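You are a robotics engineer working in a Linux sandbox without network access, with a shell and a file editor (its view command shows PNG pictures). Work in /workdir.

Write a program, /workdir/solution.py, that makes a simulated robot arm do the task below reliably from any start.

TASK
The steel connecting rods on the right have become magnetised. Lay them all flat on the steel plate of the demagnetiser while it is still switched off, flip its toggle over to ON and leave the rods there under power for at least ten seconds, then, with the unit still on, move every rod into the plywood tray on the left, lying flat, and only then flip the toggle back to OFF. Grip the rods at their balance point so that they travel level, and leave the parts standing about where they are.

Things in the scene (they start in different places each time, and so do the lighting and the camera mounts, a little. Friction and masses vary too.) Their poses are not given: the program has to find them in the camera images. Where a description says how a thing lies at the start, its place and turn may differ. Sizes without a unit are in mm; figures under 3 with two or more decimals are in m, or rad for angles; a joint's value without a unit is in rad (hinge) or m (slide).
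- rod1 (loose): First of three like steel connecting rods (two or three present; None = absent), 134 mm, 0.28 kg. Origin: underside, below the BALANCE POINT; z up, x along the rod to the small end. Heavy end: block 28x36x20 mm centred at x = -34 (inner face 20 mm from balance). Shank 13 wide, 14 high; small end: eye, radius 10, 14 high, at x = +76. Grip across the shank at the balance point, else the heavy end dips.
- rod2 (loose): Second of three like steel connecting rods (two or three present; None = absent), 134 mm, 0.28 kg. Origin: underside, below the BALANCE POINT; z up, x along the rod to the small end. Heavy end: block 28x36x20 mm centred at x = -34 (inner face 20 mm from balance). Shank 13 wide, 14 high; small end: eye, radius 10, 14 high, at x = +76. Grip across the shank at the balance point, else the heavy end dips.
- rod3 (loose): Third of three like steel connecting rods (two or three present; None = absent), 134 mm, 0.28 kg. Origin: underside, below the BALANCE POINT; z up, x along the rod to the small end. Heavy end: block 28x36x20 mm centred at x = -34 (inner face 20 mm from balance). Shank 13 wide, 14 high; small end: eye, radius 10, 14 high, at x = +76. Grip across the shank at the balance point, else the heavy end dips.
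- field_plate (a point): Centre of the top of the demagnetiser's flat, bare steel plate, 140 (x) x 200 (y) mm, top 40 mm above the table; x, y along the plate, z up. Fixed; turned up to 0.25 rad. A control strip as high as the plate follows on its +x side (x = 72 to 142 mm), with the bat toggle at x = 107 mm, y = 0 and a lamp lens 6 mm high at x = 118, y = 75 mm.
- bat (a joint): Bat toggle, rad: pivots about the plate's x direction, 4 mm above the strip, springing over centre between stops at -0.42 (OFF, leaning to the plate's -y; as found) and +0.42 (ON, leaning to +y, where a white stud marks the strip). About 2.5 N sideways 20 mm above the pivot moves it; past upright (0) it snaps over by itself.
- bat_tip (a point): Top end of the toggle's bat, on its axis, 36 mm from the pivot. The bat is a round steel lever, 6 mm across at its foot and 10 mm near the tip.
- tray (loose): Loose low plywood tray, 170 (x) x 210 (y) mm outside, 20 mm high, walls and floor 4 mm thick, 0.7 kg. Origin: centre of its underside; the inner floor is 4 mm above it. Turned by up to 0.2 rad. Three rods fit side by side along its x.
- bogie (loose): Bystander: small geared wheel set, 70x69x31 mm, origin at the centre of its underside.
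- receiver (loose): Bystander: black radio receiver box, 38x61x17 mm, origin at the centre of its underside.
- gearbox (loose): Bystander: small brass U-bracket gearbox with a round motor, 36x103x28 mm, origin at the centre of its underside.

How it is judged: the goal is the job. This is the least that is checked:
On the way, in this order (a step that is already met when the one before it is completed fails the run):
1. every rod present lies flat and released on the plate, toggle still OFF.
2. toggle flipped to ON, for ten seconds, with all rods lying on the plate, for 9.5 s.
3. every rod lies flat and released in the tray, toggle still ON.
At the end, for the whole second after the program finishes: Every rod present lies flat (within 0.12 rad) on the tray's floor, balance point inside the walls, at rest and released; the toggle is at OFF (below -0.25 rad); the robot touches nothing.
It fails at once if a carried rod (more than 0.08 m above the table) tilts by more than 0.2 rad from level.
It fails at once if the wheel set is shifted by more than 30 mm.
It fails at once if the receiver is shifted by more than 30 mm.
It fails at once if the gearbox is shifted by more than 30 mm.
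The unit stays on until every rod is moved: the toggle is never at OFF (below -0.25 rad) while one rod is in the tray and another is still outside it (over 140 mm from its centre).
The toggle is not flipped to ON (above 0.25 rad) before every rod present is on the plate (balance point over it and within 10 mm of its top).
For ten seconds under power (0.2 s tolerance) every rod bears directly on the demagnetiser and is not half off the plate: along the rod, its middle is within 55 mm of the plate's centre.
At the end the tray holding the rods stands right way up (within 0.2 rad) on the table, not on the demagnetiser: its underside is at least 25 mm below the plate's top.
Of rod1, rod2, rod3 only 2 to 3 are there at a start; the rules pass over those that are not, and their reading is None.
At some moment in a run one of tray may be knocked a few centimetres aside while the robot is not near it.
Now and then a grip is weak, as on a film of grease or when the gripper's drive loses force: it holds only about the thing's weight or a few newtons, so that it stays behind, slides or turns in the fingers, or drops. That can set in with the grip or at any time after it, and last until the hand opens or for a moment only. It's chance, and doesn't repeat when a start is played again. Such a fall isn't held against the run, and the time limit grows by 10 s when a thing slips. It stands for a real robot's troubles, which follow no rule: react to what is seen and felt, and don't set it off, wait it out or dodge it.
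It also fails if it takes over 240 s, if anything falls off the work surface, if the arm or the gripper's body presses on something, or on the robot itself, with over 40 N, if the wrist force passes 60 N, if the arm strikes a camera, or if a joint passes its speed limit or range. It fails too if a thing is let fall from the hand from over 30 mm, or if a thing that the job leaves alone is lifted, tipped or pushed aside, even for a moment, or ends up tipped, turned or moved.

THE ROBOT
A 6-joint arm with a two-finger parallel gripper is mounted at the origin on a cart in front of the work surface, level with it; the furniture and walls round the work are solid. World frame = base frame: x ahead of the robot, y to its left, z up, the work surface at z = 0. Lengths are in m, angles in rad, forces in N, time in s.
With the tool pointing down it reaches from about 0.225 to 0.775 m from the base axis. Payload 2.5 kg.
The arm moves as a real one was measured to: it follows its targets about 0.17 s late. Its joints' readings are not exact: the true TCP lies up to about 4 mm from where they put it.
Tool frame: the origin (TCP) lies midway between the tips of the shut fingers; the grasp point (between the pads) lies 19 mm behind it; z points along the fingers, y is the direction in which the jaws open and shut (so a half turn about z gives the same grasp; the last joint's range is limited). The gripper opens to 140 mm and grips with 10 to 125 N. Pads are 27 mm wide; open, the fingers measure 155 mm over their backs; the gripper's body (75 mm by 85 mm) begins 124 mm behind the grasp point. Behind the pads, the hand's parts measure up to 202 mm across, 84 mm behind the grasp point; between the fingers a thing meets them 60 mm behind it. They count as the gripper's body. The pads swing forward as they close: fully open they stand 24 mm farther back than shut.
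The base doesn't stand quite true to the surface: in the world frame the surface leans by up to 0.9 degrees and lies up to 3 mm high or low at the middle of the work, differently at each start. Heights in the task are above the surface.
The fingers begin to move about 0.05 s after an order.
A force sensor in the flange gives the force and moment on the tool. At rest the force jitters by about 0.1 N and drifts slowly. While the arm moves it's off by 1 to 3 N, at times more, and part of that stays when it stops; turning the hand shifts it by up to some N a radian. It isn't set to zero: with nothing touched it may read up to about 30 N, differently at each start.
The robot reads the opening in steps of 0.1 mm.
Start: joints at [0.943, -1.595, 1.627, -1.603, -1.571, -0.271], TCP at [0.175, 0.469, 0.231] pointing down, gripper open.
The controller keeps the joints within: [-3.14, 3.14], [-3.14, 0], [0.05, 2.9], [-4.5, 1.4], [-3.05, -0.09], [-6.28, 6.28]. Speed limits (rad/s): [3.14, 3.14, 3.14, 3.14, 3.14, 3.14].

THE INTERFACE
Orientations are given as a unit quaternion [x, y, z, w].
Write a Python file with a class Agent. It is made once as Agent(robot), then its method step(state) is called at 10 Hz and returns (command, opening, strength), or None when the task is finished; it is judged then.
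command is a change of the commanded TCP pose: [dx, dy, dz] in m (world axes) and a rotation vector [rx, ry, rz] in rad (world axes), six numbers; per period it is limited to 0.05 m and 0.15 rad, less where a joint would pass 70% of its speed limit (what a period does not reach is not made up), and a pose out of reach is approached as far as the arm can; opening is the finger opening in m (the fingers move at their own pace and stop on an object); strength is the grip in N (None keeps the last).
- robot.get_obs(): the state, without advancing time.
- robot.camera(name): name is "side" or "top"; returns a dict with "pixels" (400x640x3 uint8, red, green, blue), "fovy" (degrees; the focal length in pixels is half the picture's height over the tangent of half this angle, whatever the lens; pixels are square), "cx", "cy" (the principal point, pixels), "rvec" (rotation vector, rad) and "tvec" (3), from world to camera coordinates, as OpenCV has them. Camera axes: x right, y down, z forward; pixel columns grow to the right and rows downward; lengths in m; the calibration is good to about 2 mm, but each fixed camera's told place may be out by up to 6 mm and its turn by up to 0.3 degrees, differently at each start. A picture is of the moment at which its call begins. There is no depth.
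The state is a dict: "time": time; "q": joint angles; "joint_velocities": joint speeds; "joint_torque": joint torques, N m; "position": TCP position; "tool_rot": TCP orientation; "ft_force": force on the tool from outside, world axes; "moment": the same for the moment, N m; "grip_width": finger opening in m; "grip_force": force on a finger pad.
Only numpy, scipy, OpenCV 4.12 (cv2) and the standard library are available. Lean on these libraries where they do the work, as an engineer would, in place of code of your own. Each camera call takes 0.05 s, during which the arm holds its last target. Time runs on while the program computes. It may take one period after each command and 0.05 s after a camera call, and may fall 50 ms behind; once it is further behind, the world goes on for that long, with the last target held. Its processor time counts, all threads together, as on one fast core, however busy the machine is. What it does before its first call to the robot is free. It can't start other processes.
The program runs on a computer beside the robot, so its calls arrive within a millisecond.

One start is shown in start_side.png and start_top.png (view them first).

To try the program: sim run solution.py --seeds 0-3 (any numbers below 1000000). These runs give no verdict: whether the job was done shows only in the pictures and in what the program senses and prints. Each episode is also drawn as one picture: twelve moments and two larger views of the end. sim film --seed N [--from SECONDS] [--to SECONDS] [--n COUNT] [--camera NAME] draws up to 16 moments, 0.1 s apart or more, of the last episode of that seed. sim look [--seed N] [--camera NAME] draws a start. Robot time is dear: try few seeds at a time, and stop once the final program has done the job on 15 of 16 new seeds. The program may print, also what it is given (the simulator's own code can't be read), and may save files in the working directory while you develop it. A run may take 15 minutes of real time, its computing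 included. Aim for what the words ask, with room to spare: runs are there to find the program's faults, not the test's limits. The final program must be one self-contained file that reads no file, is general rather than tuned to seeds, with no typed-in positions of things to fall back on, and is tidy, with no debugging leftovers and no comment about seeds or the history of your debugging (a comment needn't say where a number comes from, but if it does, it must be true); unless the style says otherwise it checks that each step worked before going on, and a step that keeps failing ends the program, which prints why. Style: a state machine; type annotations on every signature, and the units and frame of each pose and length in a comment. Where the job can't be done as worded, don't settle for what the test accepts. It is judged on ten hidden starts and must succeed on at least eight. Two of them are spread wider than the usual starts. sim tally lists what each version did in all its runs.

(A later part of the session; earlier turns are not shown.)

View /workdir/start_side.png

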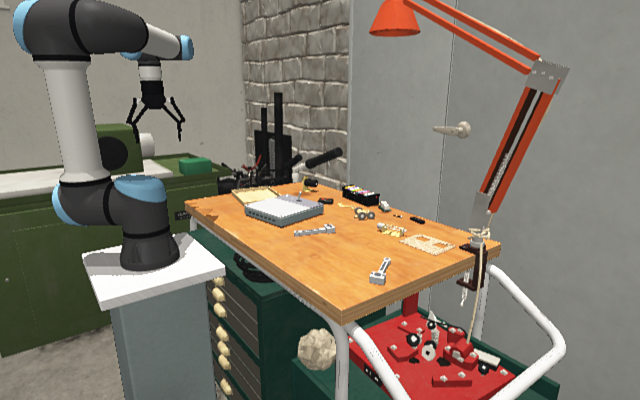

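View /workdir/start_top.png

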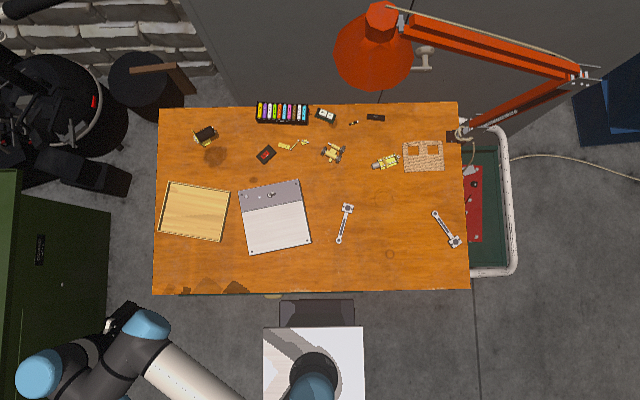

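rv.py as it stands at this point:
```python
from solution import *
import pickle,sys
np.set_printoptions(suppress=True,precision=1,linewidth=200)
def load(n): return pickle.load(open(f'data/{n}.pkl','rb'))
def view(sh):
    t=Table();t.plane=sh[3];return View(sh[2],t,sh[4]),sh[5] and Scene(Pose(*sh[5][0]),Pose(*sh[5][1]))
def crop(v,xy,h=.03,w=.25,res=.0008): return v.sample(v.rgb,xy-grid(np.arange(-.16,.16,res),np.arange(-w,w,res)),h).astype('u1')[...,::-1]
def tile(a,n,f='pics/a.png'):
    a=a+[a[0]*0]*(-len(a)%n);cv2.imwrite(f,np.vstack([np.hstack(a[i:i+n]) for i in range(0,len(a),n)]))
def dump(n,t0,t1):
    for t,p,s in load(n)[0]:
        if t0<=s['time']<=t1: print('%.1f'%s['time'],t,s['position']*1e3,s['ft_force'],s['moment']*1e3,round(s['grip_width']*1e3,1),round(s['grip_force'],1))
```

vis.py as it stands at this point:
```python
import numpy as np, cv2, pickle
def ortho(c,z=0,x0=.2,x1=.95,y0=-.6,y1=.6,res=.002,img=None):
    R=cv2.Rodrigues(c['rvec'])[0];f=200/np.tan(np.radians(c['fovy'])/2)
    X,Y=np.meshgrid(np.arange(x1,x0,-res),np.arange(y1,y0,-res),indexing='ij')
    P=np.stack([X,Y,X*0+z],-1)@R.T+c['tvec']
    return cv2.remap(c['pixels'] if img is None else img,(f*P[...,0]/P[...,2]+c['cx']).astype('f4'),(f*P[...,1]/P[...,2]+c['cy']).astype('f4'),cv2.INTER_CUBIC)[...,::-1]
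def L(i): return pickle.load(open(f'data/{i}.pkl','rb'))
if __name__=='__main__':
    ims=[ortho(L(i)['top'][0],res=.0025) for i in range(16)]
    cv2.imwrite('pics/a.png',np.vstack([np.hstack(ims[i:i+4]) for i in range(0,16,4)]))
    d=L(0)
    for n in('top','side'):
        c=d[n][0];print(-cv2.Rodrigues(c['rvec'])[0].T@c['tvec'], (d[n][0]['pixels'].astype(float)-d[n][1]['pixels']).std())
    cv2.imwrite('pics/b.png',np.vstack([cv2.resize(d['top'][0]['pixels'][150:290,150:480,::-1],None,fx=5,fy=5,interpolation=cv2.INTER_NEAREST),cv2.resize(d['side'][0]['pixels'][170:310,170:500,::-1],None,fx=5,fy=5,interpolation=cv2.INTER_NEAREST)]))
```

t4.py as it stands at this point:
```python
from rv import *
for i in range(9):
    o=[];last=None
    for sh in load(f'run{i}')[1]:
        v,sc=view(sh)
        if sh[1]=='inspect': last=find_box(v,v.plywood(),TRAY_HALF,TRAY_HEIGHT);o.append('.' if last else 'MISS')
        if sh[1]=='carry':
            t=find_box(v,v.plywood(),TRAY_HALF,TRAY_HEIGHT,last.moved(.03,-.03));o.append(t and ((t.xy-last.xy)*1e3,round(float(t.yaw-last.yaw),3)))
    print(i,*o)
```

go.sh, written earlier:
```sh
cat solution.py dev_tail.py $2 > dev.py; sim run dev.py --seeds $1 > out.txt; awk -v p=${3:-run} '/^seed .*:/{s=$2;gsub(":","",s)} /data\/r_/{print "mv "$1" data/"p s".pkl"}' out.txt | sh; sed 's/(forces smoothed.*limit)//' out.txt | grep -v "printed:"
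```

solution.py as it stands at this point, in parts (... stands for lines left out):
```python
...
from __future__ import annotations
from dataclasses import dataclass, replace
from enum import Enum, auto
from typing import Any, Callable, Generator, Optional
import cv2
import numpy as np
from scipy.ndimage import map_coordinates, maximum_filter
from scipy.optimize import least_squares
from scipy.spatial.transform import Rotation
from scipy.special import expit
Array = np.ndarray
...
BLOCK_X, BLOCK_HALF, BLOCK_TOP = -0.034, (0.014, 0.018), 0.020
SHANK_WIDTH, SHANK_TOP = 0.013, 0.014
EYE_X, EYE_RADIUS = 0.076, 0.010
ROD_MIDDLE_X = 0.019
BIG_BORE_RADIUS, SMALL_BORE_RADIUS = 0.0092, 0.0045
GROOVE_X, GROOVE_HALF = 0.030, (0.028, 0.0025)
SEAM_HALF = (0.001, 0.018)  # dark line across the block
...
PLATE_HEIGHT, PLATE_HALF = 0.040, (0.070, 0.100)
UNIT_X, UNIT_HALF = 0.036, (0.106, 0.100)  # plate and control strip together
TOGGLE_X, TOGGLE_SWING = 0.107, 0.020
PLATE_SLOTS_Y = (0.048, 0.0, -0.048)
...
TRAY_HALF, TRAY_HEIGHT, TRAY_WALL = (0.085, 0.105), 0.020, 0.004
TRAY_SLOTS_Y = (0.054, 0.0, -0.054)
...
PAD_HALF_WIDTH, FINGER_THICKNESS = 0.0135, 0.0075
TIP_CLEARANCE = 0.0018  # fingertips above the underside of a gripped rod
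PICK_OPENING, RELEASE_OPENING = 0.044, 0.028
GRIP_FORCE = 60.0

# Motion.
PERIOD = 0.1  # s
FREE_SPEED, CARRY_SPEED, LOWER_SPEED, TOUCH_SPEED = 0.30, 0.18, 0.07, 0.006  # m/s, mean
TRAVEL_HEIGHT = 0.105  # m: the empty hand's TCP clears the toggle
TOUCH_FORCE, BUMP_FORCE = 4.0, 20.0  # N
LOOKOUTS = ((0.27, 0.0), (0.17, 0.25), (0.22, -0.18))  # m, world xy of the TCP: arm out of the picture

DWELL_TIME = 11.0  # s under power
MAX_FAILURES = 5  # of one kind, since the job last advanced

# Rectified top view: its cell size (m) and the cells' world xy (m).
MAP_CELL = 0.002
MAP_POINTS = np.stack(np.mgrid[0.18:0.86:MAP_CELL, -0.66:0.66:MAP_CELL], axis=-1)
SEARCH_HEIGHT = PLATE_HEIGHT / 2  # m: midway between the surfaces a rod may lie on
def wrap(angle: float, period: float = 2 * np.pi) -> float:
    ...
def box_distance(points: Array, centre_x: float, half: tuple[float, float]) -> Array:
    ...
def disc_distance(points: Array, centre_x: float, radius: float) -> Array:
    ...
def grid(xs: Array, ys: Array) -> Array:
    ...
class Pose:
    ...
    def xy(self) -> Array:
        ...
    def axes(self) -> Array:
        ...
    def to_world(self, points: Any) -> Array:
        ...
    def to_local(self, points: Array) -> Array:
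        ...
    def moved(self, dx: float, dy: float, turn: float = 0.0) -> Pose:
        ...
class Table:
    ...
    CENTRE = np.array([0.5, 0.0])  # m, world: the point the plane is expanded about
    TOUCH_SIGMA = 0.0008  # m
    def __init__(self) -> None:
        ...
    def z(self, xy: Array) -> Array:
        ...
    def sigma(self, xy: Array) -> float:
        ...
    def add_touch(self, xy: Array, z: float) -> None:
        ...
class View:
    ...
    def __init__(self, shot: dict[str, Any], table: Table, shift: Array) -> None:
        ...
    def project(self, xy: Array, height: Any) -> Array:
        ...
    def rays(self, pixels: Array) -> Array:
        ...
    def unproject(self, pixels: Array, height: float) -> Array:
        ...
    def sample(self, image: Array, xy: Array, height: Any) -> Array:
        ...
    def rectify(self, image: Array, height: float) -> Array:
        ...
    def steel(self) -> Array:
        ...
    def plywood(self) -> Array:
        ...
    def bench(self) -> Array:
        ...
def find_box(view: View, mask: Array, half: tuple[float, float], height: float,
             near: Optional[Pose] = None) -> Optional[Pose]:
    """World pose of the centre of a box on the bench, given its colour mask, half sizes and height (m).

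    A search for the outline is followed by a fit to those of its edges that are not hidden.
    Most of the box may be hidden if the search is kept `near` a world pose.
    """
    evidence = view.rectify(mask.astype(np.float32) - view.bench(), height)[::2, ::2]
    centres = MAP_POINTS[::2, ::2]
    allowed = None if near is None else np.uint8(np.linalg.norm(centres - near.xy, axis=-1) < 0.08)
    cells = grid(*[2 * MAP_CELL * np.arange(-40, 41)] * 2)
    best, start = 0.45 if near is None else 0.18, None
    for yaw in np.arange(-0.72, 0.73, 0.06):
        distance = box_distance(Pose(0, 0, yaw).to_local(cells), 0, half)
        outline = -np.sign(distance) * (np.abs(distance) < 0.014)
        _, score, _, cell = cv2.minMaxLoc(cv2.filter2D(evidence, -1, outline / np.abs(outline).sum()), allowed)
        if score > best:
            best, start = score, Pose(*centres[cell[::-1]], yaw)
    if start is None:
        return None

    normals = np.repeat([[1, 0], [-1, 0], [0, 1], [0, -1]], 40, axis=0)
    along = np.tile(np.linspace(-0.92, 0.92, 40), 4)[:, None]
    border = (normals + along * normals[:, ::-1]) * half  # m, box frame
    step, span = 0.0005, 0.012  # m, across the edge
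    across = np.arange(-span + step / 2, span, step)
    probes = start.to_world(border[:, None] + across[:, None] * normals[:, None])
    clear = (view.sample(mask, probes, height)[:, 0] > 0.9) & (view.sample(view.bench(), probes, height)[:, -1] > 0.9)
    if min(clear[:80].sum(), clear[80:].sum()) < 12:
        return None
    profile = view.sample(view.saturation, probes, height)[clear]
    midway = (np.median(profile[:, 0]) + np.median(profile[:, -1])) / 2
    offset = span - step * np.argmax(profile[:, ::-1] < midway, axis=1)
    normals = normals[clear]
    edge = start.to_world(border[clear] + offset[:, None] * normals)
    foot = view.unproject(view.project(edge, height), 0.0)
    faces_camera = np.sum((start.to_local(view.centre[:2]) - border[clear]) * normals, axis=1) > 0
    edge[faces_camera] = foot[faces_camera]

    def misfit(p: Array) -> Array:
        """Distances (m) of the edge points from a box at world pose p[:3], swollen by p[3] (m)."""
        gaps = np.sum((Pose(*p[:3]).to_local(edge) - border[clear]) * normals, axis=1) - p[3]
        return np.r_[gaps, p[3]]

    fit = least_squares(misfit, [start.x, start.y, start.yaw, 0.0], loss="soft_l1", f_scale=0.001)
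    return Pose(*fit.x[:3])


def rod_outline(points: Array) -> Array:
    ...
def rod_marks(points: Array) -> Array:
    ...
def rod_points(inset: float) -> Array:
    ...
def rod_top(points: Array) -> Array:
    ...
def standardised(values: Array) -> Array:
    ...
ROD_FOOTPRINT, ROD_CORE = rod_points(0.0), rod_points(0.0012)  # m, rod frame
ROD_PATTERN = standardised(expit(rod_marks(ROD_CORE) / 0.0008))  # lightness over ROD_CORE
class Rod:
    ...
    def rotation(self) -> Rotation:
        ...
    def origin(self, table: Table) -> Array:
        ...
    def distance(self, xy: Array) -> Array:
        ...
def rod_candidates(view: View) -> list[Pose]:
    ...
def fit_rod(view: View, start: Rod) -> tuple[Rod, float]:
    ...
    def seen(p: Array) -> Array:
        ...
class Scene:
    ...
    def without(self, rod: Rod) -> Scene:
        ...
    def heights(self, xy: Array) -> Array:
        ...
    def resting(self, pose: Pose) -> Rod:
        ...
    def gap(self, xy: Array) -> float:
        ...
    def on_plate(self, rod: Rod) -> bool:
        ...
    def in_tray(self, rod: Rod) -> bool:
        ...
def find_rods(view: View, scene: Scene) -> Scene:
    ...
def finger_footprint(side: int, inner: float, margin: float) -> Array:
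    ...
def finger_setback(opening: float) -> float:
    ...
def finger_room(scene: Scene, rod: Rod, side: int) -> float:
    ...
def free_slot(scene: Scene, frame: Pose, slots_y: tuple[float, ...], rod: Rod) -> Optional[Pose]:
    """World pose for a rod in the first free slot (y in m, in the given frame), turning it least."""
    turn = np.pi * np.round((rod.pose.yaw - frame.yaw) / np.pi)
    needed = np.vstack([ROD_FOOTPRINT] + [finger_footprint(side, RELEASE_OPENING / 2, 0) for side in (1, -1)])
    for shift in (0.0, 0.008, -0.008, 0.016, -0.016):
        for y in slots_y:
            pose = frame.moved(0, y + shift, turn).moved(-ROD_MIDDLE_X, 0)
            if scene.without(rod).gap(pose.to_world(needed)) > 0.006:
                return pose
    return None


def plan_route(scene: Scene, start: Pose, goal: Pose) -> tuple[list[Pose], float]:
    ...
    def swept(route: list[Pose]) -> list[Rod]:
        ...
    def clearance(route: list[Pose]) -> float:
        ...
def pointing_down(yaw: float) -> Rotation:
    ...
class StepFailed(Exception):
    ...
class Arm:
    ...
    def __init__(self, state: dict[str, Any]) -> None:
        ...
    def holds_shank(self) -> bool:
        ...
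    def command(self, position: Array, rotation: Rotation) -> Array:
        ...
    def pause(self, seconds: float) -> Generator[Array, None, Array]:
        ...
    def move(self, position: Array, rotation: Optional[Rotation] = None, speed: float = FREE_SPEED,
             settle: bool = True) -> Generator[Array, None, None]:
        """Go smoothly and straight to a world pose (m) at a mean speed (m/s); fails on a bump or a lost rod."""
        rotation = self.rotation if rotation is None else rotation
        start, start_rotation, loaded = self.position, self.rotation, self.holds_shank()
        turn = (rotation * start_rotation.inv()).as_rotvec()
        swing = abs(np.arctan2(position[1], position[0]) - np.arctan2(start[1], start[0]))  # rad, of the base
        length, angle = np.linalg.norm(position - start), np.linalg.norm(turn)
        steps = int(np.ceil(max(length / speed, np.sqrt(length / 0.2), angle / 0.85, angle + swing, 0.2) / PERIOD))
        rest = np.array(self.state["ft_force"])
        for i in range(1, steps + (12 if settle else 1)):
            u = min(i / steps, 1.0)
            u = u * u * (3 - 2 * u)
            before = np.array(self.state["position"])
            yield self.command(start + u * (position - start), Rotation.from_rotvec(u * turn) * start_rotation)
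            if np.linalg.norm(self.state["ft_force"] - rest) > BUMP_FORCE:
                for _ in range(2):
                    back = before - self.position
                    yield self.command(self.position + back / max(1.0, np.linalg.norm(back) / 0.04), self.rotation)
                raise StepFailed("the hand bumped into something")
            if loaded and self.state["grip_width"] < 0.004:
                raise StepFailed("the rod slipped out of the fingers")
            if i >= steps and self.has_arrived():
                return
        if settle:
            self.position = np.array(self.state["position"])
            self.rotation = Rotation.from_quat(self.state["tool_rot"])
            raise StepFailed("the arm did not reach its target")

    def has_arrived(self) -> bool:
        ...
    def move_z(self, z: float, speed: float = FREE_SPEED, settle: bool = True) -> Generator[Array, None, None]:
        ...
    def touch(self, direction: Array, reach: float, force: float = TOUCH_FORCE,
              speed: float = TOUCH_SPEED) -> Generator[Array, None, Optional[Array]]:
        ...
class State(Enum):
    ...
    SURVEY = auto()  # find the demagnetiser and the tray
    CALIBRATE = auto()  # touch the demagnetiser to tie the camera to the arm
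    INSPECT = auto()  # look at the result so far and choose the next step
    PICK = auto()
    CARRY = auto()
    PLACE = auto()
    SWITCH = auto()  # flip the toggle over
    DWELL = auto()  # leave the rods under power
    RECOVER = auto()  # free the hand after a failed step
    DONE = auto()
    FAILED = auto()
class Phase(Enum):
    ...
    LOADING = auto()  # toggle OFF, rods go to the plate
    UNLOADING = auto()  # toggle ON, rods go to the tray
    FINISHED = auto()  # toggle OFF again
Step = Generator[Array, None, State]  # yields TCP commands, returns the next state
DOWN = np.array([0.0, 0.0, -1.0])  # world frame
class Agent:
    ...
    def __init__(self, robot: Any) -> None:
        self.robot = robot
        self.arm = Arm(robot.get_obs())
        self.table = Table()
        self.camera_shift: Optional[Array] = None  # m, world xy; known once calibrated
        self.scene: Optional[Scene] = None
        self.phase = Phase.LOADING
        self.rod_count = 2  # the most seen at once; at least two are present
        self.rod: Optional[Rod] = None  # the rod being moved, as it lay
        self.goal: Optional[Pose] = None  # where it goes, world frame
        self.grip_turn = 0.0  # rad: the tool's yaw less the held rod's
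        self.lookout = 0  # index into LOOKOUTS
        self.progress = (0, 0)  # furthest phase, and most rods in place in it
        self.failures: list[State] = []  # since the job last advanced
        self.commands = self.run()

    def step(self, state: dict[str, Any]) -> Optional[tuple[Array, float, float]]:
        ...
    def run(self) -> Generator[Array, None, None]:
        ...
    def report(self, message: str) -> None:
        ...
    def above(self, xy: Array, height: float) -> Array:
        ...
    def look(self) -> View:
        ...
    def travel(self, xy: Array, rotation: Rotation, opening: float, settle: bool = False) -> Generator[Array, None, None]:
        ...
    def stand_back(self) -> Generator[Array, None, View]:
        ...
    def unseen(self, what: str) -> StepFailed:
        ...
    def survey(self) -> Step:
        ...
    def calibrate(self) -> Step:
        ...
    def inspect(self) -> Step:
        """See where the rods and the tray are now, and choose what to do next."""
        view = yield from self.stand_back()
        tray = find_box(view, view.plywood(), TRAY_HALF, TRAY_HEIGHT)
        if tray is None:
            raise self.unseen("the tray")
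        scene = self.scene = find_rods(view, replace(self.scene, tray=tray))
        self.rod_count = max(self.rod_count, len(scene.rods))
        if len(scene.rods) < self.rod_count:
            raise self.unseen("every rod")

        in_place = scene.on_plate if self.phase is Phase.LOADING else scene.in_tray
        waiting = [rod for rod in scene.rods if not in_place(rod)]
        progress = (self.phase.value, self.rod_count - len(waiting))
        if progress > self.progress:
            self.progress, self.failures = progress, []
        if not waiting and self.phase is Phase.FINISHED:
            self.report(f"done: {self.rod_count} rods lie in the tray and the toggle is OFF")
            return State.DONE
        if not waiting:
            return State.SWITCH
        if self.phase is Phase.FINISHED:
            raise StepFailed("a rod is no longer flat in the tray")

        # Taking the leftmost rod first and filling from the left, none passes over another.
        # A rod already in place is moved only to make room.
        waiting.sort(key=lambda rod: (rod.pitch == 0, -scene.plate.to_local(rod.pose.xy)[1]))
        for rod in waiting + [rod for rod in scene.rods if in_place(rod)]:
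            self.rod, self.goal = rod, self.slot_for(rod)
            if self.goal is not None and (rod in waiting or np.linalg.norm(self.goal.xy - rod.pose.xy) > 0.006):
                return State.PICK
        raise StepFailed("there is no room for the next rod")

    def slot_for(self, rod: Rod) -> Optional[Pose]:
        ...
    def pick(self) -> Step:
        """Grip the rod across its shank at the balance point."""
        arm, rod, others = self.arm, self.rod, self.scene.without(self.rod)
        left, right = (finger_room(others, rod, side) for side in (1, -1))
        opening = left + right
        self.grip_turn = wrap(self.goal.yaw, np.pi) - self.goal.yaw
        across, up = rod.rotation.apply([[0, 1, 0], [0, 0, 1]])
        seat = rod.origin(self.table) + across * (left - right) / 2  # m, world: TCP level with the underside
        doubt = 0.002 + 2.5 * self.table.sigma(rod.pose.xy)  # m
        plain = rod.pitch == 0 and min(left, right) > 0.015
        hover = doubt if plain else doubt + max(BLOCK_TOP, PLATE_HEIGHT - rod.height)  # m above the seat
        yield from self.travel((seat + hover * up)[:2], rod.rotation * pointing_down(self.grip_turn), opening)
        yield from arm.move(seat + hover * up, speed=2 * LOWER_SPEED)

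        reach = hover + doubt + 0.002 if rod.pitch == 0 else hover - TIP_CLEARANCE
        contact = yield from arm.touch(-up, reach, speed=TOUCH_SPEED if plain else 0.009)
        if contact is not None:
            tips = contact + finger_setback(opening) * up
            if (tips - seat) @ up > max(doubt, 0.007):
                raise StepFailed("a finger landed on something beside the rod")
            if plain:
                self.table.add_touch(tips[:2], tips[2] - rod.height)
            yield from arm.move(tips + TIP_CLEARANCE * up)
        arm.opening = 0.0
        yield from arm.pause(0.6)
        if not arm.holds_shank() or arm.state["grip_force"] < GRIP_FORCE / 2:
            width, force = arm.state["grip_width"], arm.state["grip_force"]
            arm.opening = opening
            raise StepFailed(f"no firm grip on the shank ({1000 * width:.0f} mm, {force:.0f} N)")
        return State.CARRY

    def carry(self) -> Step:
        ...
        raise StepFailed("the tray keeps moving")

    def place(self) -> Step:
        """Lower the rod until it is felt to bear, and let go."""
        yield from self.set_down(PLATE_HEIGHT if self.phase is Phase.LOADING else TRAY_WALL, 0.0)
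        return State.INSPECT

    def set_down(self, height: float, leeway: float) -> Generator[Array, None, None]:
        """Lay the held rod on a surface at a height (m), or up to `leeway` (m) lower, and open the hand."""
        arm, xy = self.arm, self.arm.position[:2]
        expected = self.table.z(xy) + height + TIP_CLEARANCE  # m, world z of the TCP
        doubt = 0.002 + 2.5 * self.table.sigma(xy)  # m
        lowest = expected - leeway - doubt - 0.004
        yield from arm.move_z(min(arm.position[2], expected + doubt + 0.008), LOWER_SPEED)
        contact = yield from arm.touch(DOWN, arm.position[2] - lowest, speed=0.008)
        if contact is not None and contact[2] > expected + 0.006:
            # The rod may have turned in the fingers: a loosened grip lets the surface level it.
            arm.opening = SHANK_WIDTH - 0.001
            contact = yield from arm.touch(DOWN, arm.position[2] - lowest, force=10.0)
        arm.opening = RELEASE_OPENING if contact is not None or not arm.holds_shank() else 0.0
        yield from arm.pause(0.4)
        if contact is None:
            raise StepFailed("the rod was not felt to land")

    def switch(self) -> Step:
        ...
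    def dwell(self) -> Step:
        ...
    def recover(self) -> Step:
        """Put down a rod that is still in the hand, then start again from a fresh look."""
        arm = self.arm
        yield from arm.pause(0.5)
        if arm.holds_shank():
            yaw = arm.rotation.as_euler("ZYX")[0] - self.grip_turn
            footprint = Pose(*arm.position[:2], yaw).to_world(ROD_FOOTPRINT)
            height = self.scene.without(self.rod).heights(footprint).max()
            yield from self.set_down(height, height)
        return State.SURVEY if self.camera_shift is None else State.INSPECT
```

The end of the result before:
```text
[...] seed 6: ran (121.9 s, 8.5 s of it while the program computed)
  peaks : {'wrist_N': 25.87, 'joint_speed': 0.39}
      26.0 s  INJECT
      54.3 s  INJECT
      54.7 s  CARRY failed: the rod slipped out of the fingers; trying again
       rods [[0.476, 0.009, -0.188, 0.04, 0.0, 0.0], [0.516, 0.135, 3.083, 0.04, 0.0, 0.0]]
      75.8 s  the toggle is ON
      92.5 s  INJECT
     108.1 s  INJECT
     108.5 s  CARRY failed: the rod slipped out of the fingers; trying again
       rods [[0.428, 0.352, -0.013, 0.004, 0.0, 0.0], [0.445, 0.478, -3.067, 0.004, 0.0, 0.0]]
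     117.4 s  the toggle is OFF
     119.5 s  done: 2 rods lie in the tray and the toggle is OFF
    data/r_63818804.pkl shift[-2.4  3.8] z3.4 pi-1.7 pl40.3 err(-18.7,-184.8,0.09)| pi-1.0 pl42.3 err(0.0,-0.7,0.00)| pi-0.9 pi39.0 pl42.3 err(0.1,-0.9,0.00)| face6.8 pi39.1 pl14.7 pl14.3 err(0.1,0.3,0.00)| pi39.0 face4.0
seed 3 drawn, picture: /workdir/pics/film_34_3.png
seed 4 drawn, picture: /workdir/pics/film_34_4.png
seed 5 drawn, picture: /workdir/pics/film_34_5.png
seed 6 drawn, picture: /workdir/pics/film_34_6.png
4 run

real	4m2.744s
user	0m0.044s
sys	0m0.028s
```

```bash
cd /workdir; cat > t5.py <<'E'
from rv import *
a=[]
for n,ts in(('inj3',[29]),('inj5',[29,53]),('inj4',[27,51,99]),('inj6',[27,55,109])):
    for t in ts:
        sh=[x for x in load(n)[1] if x[0]>t][0];v,sc=view(sh);a.append(crop(v,sc.plate.xy+[0,-.08 if t<90 else .17]))
tile(a,3)
dump('inj6',25.8,27.2)
E
python3 t5.py; sim film --seed 3 --from 28.1 --to 29.0 --n 4
```

View /workdir/pics/a.png

```text
25.8 carry [557.1 -89.3  62.4] [ 0.4  5.8 -2.4] [ 43.4 -93.6 -96.1] 9.2 60.9
25.9 carry [541.4 -79.   62.6] [-0.6  4.3 -2. ] [  63.8  -26.9 -102.3] 9.2 60.9
26.0 carry [523.9 -67.3  62.8] [-0.3  4.3 -2.6] [139.2  10.4 -95.9] 9.2 60.9
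26.1 carry [506.2 -55.7  63.1] [-1.7  4.   0.9] [ 152.6   70.6 -123.1] 15.1 0.0
26.2 carry [490.4 -45.3  63.3] [-1.2  5.2  1.3] [ 159.1  112.1 -123.2] 15.5 0.0
26.3 carry [478.  -37.2  63.3] [-2.1  4.9  0.7] [ 169.   152.4 -131.8] 5.6 0.0
26.4 carry [470.8 -32.1  63.2] [-1.5  4.4 -0. ] [ 103.7  146.9 -127.9] 0.0 0.0
26.5 carry [468.9 -27.   63.2] [-2.   3.5  0.3] [  18.5  126.  -132.4] 0.0 0.0
26.6 carry [470.6 -17.6  63.1] [-1.4  3.5  1.1] [   7.4  102.3 -146.2] 0.0 0.0
26.7 carry [474.9  -2.7  63.1] [-1.1  3.9  1.7] [   4.4   63.3 -111.9] 0.0 0.0
26.8 carry [480.8  16.8  63.2] [-1.1  3.2  1. ] [  41.7   55.9 -121.1] 0.0 0.0
26.9 carry [487.6  39.4  63.2] [-1.7  3.7  0.4] [  77.1   68.7 -131.3] 0.0 0.0
27.0 carry [494.7  63.   63.3] [-1.1  4.3 -0.2] [  90.8   33.6 -129.5] 0.0 0.0
27.1 carry [501.4  85.9  63.3] [-1.2  5.8  0.7] [ 150.9   40.9 -134.9] 0.0 0.0
27.2 carry [507.3 106.   63.3] [-1.7  3.9  0.5] [ 192.6   19.5 -144.9] 0.0 0.0
picture: /workdir/pics/part_0_3.png
```

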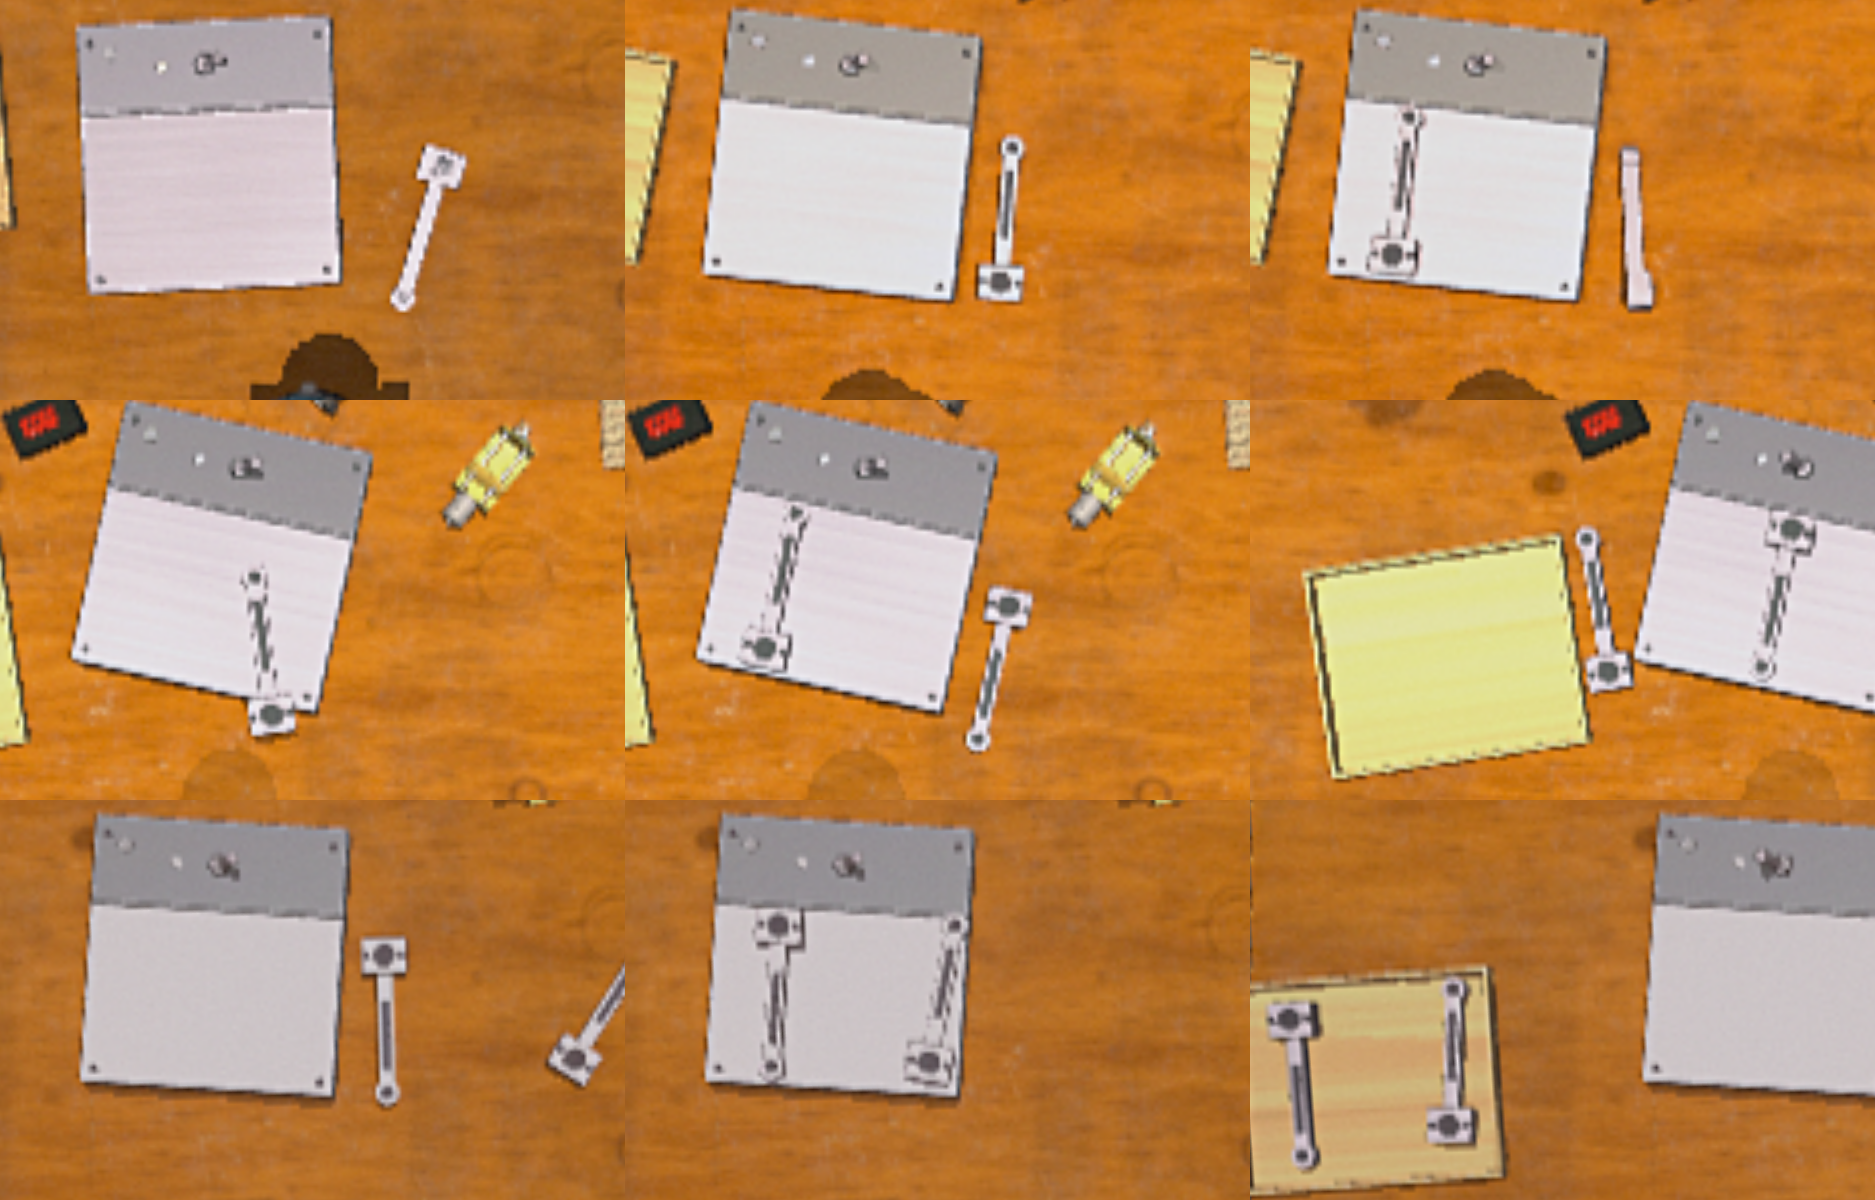

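```bash
cd /workdir; cat > t6.py <<'E'
from rv import *
from vis import L
for i in range(9):
    log,shots=load(f'run{i}');last=None;o=[]
    for sh in shots:
        if sh[1]!='carry':
            v,sc=view(sh);t=find_box(v,v.plywood(),TRAY_HALF,TRAY_HEIGHT)
            if last and np.linalg.norm(t.xy-last.xy)>.012:o.append(('knock',round(sh[0]),(t.xy-last.xy)*1e3,round(t.yaw-last.yaw,2)))
            last=t
    for a,b in zip(log,log[1:]):
        if b[0]=='carry' and a[0]=='pick':t0=b[2]['time']
        if b[0] in('carry','place') and a[2]['grip_force']>50 and b[2]['grip_width']<.0135 and abs(a[2]['grip_width']-b[2]['grip_width'])>.00025:o.append(('slip',round(b[2]['time']-t0,1)))
    print(i,o)
for i in(0,3):
  A=np.zeros((3,3));B=np.zeros(3)
  for k,box in(('top',(325,45,420,110)),('side',(350,15,425,70))):
    v=View(L(i)[k][0],Table(),np.zeros(2));m=(v.hue<20)&(v.saturation>.7)&(v.value>80)
    ys,xs=np.nonzero(m[box[1]:box[3],box[0]:box[2]]);
    if not len(xs): break
    w=(xs.max()-xs.min())/2
    p=np.array([[box[0]+xs.min()+w,box[1]+ys.max()-(w if k=='top' else 4)]]);r=v.rays(p)[0];r/=np.linalg.norm(r);M=np.eye(3)-np.outer(r,r);A+=M;B+=M@v.centre;print(p,w)
  else: print(np.linalg.solve(A,B)*1e3)
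E
python3 t6.py
```

```text
0 [('knock', 45, array([ 16. , -51.4]), np.float64(0.0))]
1 [('knock', 46, array([-28.8, -37.3]), np.float64(0.0))]
2 [('knock', 52, array([ 40.8, -27.4]), np.float64(-0.0)), ('slip', 2.5)]
3 [('knock', 34, array([-45.7,  -4.4]), np.float64(-0.0)), ('slip', 0.3)]
4 []
5 [('knock', 34, array([ 66.7, -17.8]), np.float64(0.0)), ('slip', 0.9)]
6 [('knock', 18, array([-1.7, 46.3]), np.float64(0.0))]
7 [('knock', 18, array([-58.4,  17.6]), np.float64(-0.0))]
8 [('knock', 28, array([22.1, 36.9]), np.float64(-0.0))]
[[383.  50.]] 36.0
[[391.5  31. ]] 24.5
[ 764.6 -143.6  613.5]
[[378.  43.]] 40.0
[[401.  32.]] 23.0
[ 753.3 -146.6  616.8]
```

```bash
cd /workdir; python3 - <<'E'
s=open('solution.py').read()
def rep(a,b,n=1):
    global s
    assert s.count(a)==n,(a,s.count(a));s=s.replace(a,b)
rep("axis=-1) < 0.08)","axis=-1) < 0.10)")
rep("clear[80:].sum()) < 12","clear[80:].sum()) < 8")
rep('if loaded and self.state["grip_width"] < 0.004:','if loaded and not self.holds_shank():')
rep("((0.27, 0.0), (0.17, 0.25), (0.22, -0.18))","((0.27, 0.0), (0.25, 0.15), (0.25, -0.18))")
rep("TOUCH_FORCE, BUMP","REACH = 0.775  # m from the base axis, with the tool pointing down\nTOUCH_FORCE, BUMP")
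rep('''            if scene.without(rod).gap(''','''            if np.linalg.norm(pose.xy) > REACH:
                pose = min(pose, pose.moved(2 * ROD_MIDDLE_X, 0, np.pi), key=lambda p: np.linalg.norm(p.xy))
            if scene.without(rod).gap(''')
rep("in the given frame), turning it least.","in the given frame).\n\n    The rod is turned as little as the arm's reach allows.\n    ")
rep("self.grip_turn = wrap(self.goal.yaw, np.pi) - self.goal.yaw","midway = (rod.pose.yaw + self.goal.yaw) / 2\n        self.grip_turn = wrap(midway, np.pi) - midway")
rep('''        self.commands = self.run()''','''        self.placings = 0  # since the job last advanced
        self.commands = self.run()''')
rep("self.progress, self.failures = progress, []\n","""self.progress, self.failures, self.placings = progress, [], 0
        if self.placings >= MAX_FAILURES:
            raise StepFailed("the rods do not stay where they are laid")
""")
rep('''        yield from self.set_down(PLATE_HEIGHT if self.phase is Phase.LOADING else TRAY_WALL, 0.0)
''','''        self.placings += 1
        if self.phase is Phase.LOADING:
            yield from self.set_down(PLATE_HEIGHT, PLATE_HEIGHT + 0.008)
        else:
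            yield from self.set_down(TRAY_WALL, TRAY_HEIGHT)
''')
a=s.index("    def set_down(");b=s.index("        contact = yield from arm.touch(DOWN, arm.position[2] - lowest, speed")
s=s[:a]+'''    def set_down(self, height: float, creep_from: float) -> Generator[Array, None, None]:
        """Lay the held rod on a surface at a height (m), creeping from a greater height (m), and open the hand."""
        arm, xy = self.arm, self.arm.position[:2]
        expected = self.table.z(xy) + height + TIP_CLEARANCE  # m, world z of the TCP
        doubt = 0.002 + 2.5 * self.table.sigma(xy)  # m
        lowest = expected - doubt - 0.004  # m, world z of the TCP
        yield from arm.move_z(min(arm.position[2], expected + creep_from - height + doubt), LOWER_SPEED)
'''+s[b:]
rep('''            height = self.scene.without(self.rod).heights(footprint).max()
            yield from self.set_down(height, height)
''','''            below = self.scene.without(self.rod).heights(footprint)
            yield from self.set_down(below.min(), below.max() + 0.008)
''')
open('solution.py','w').write(s)
E
python3 t4.py
cat > inj.py <<'E'

Dev=Agent
class Agent(Dev):
    done=set()
    def slot_for(s,rod):
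        g=super().slot_for(rod)
        if s.progress in s.done: return g
        s.done.add(s.progress);sc=s.scene
        near=lambda p:Pose(p.x,p.y,rod.pose.yaw+wrap(p.yaw-rod.pose.yaw))
        if s.progress==(1,0): s.report('LEAN');return near(sc.plate.moved(-.02,-.135,1.4))
        if s.progress==(2,0): s.report('WALL');return g.moved(.024 if int(s.name[14])>5 else -.024,0)
        if s.progress==(2,1):
            s.report('FAKE KNOCK');d=lambda p:Pose(p.x-.03,p.y+.03,p.yaw)
            s.scene=replace(sc,tray=d(sc.tray),rods=tuple(replace(r,pose=d(r.pose)) if sc.in_tray(r) else r for r in sc.rods));return d(g)
        return g
E
time sh go.sh 4-7 inj.py inj
```

```text
0 . . . . . (array([ 0.4, -0.1]), -0.001) . (array([ 0.7, -0.4]), 0.002) . (array([0.2, 0.1]), 0.002) . .
1 . . . . (array([ 0.8, -0.4]), -0.001) . . . . .
2 . . . . . . . (array([-0.5, -0.7]), 0.004) . None (array([-0., -0.]), 0.0) None . (array([0.1, 0.2]), -0.0) . .
3 . . . . . (array([-0.1,  0.4]), 0.001) . . . . .
4 . . . . (array([0.2, 0. ]), 0.001) . . . . .
5 . . . . (array([ 0.4, -0.4]), 0.002) . . . . .
6 . . . . (array([-0.1, -0.7]), 0.002) . . . . .
7 . . . . . (array([-0.6, -0.4]), 0.003) . . . . .
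8 . . . . . . (array([ 1. , -0.1]), -0.001) . . . . .
seed 4: ran (139.77 s, 7.67 s of it while the program computed)
  peaks : {'wrist_N': 21.28, 'joint_speed': 0.34}
      18.3 s  LEAN
      25.3 s  CARRY failed: the rod slipped out of the fingers; trying again
       rods [[0.427, -0.159, 0.309, 0.0, 0.0, 0.0], [0.579, -0.391, 3.029, 0.0, 0.0, 0.0]]
      32.9 s  PICK failed: no firm grip on the shank (12 mm, 9 N); trying again
       rods [[0.427, -0.158, 0.306, 0.0, 0.0, 0.0], [0.579, -0.391, 3.029, 0.0, 0.0, 0.0]]
      70.9 s  the toggle is ON
      82.3 s  WALL
     113.7 s  FAKE KNOCK
     121.8 s  the tray has moved; following it
     135.5 s  the toggle is OFF
     137.6 s  done: 2 rods lie in the tray and the toggle is OFF
    data/r_70932206.pkl shift[4.5 0.3] z3.7 pi-0.4 pi-1.0 pi-1.1 pl42.0 err(1.5,-1.5,-0.01)| pi-1.4 pl41.8 err(4.1,-2.2,-0.00)| face8.8 pi38.7 pl22.1 pl12.6 err(3.7,-1.2,-0.01)| pl6.2 err(-29.4,28.4,-0.00)| pi38.7 pl11.3 err(2.1,-1.4,-0.00)| face2.6
seed 5: ran (139.77 s, 7.32 s of it while the program computed)
  peaks : {'wrist_N': 26.44, 'joint_speed': 0.47}
      18.5 s  LEAN
      70.7 s  the toggle is ON
      82.1 s  WALL
     114.0 s  FAKE KNOCK
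     121.3 s  the tray has moved; following it
     135.5 s  the toggle is OFF
     137.6 s  done: 2 rods lie in the tray and the toggle is OFF
    data/r_13963268.pkl shift[-1.   1.8] z0.1 pi-3.9 pl43.6 err(-6.8,-17.5,-0.25)| pl45.3 err(2.0,-1.4,-0.00)| pi-2.3 pl43.0 err(4.0,-1.8,-0.00)| face6.8 pi40.0 pl22.4 pl13.4 err(2.5,-2.1,0.00)| pl6.2 err(-30.0,28.3,-0.00)| pi39.1 pl7.2 err(1.0,-1.9,0.00)| face3.7
seed 6: ran (155.21 s, 8.26 s of it while the program computed)
  peaks : {'wrist_N': 25.88, 'joint_speed': 0.47}
      17.8 s  LEAN
      54.3 s  PICK failed: no firm grip on the shank (12 mm, 21 N); trying again
       rods [[0.479, 0.137, -0.06, 0.04, 0.0, 0.0], [0.474, -0.222, -0.567, 0.0, 0.0, 0.0]]
      62.8 s  PICK failed: no firm grip on the shank (13 mm, 7 N); trying again
       rods [[0.479, 0.137, -0.06, 0.04, 0.0, 0.0], [0.473, -0.225, -0.562, 0.0, 0.0, 0.0]]
      85.5 s  the toggle is ON
      97.0 s  WALL
     128.2 s  FAKE KNOCK
     136.3 s  the tray has moved; following it
     150.9 s  the toggle is OFF
     153.0 s  done: 2 rods lie in the tray and the toggle is OFF
    data/r_63818804.pkl shift[-2.4  3.8] z3.4 pi-1.7 pl42.0 err(-7.9,-22.7,-0.24)| pl43.2 err(1.3,-0.7,0.00)| pi-0.9 pi-1.0 pi-1.1 pl42.4 err(-0.4,-0.8,0.01)| face6.8 pi39.4 pl23.4 pl18.2 err(-0.3,0.2,-0.00)| pl6.0 err(-31.1,30.2,0.01)| pi39.0 pl7.2 err(0.3,0.2,0.00)| face4.6
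seed 7: ran (136.27 s, 6.72 s of it while the program computed)
  peaks : {'wrist_N': 22.88, 'joint_speed': 0.49}
      17.6 s  LEAN
      68.4 s  the toggle is ON
      79.9 s  WALL
     110.2 s  FAKE KNOCK
     117.7 s  the tray has moved; following it
     132.1 s  the toggle is OFF
     134.1 s  done: 2 rods lie in the tray and the toggle is OFF
    data/r_31246881.pkl shift[-3.5  1.3] z1.0 pi-1.0 pl43.0 err(-8.8,-23.4,-0.22)| pl46.3 err(1.2,-1.0,0.01)| pi-3.2 pl43.3 err(0.4,-1.2,0.00)| face5.6 pi40.4 pl23.8 pl18.7 err(-0.4,-0.1,0.01)| pl6.8 err(-30.8,29.6,0.00)| pi39.4 pl8.2 err(0.5,-0.2,0.00)| face4.8
seed 4 drawn, picture: /workdir/pics/film_38_4.png
seed 5 drawn, picture: /workdir/pics/film_38_5.png
seed 6 drawn, picture: /workdir/pics/film_38_6.png
seed 7 drawn, picture: /workdir/pics/film_38_7.png
4 run

real	3m45.424s
user	0m0.042s
sys	0m0.030s
```

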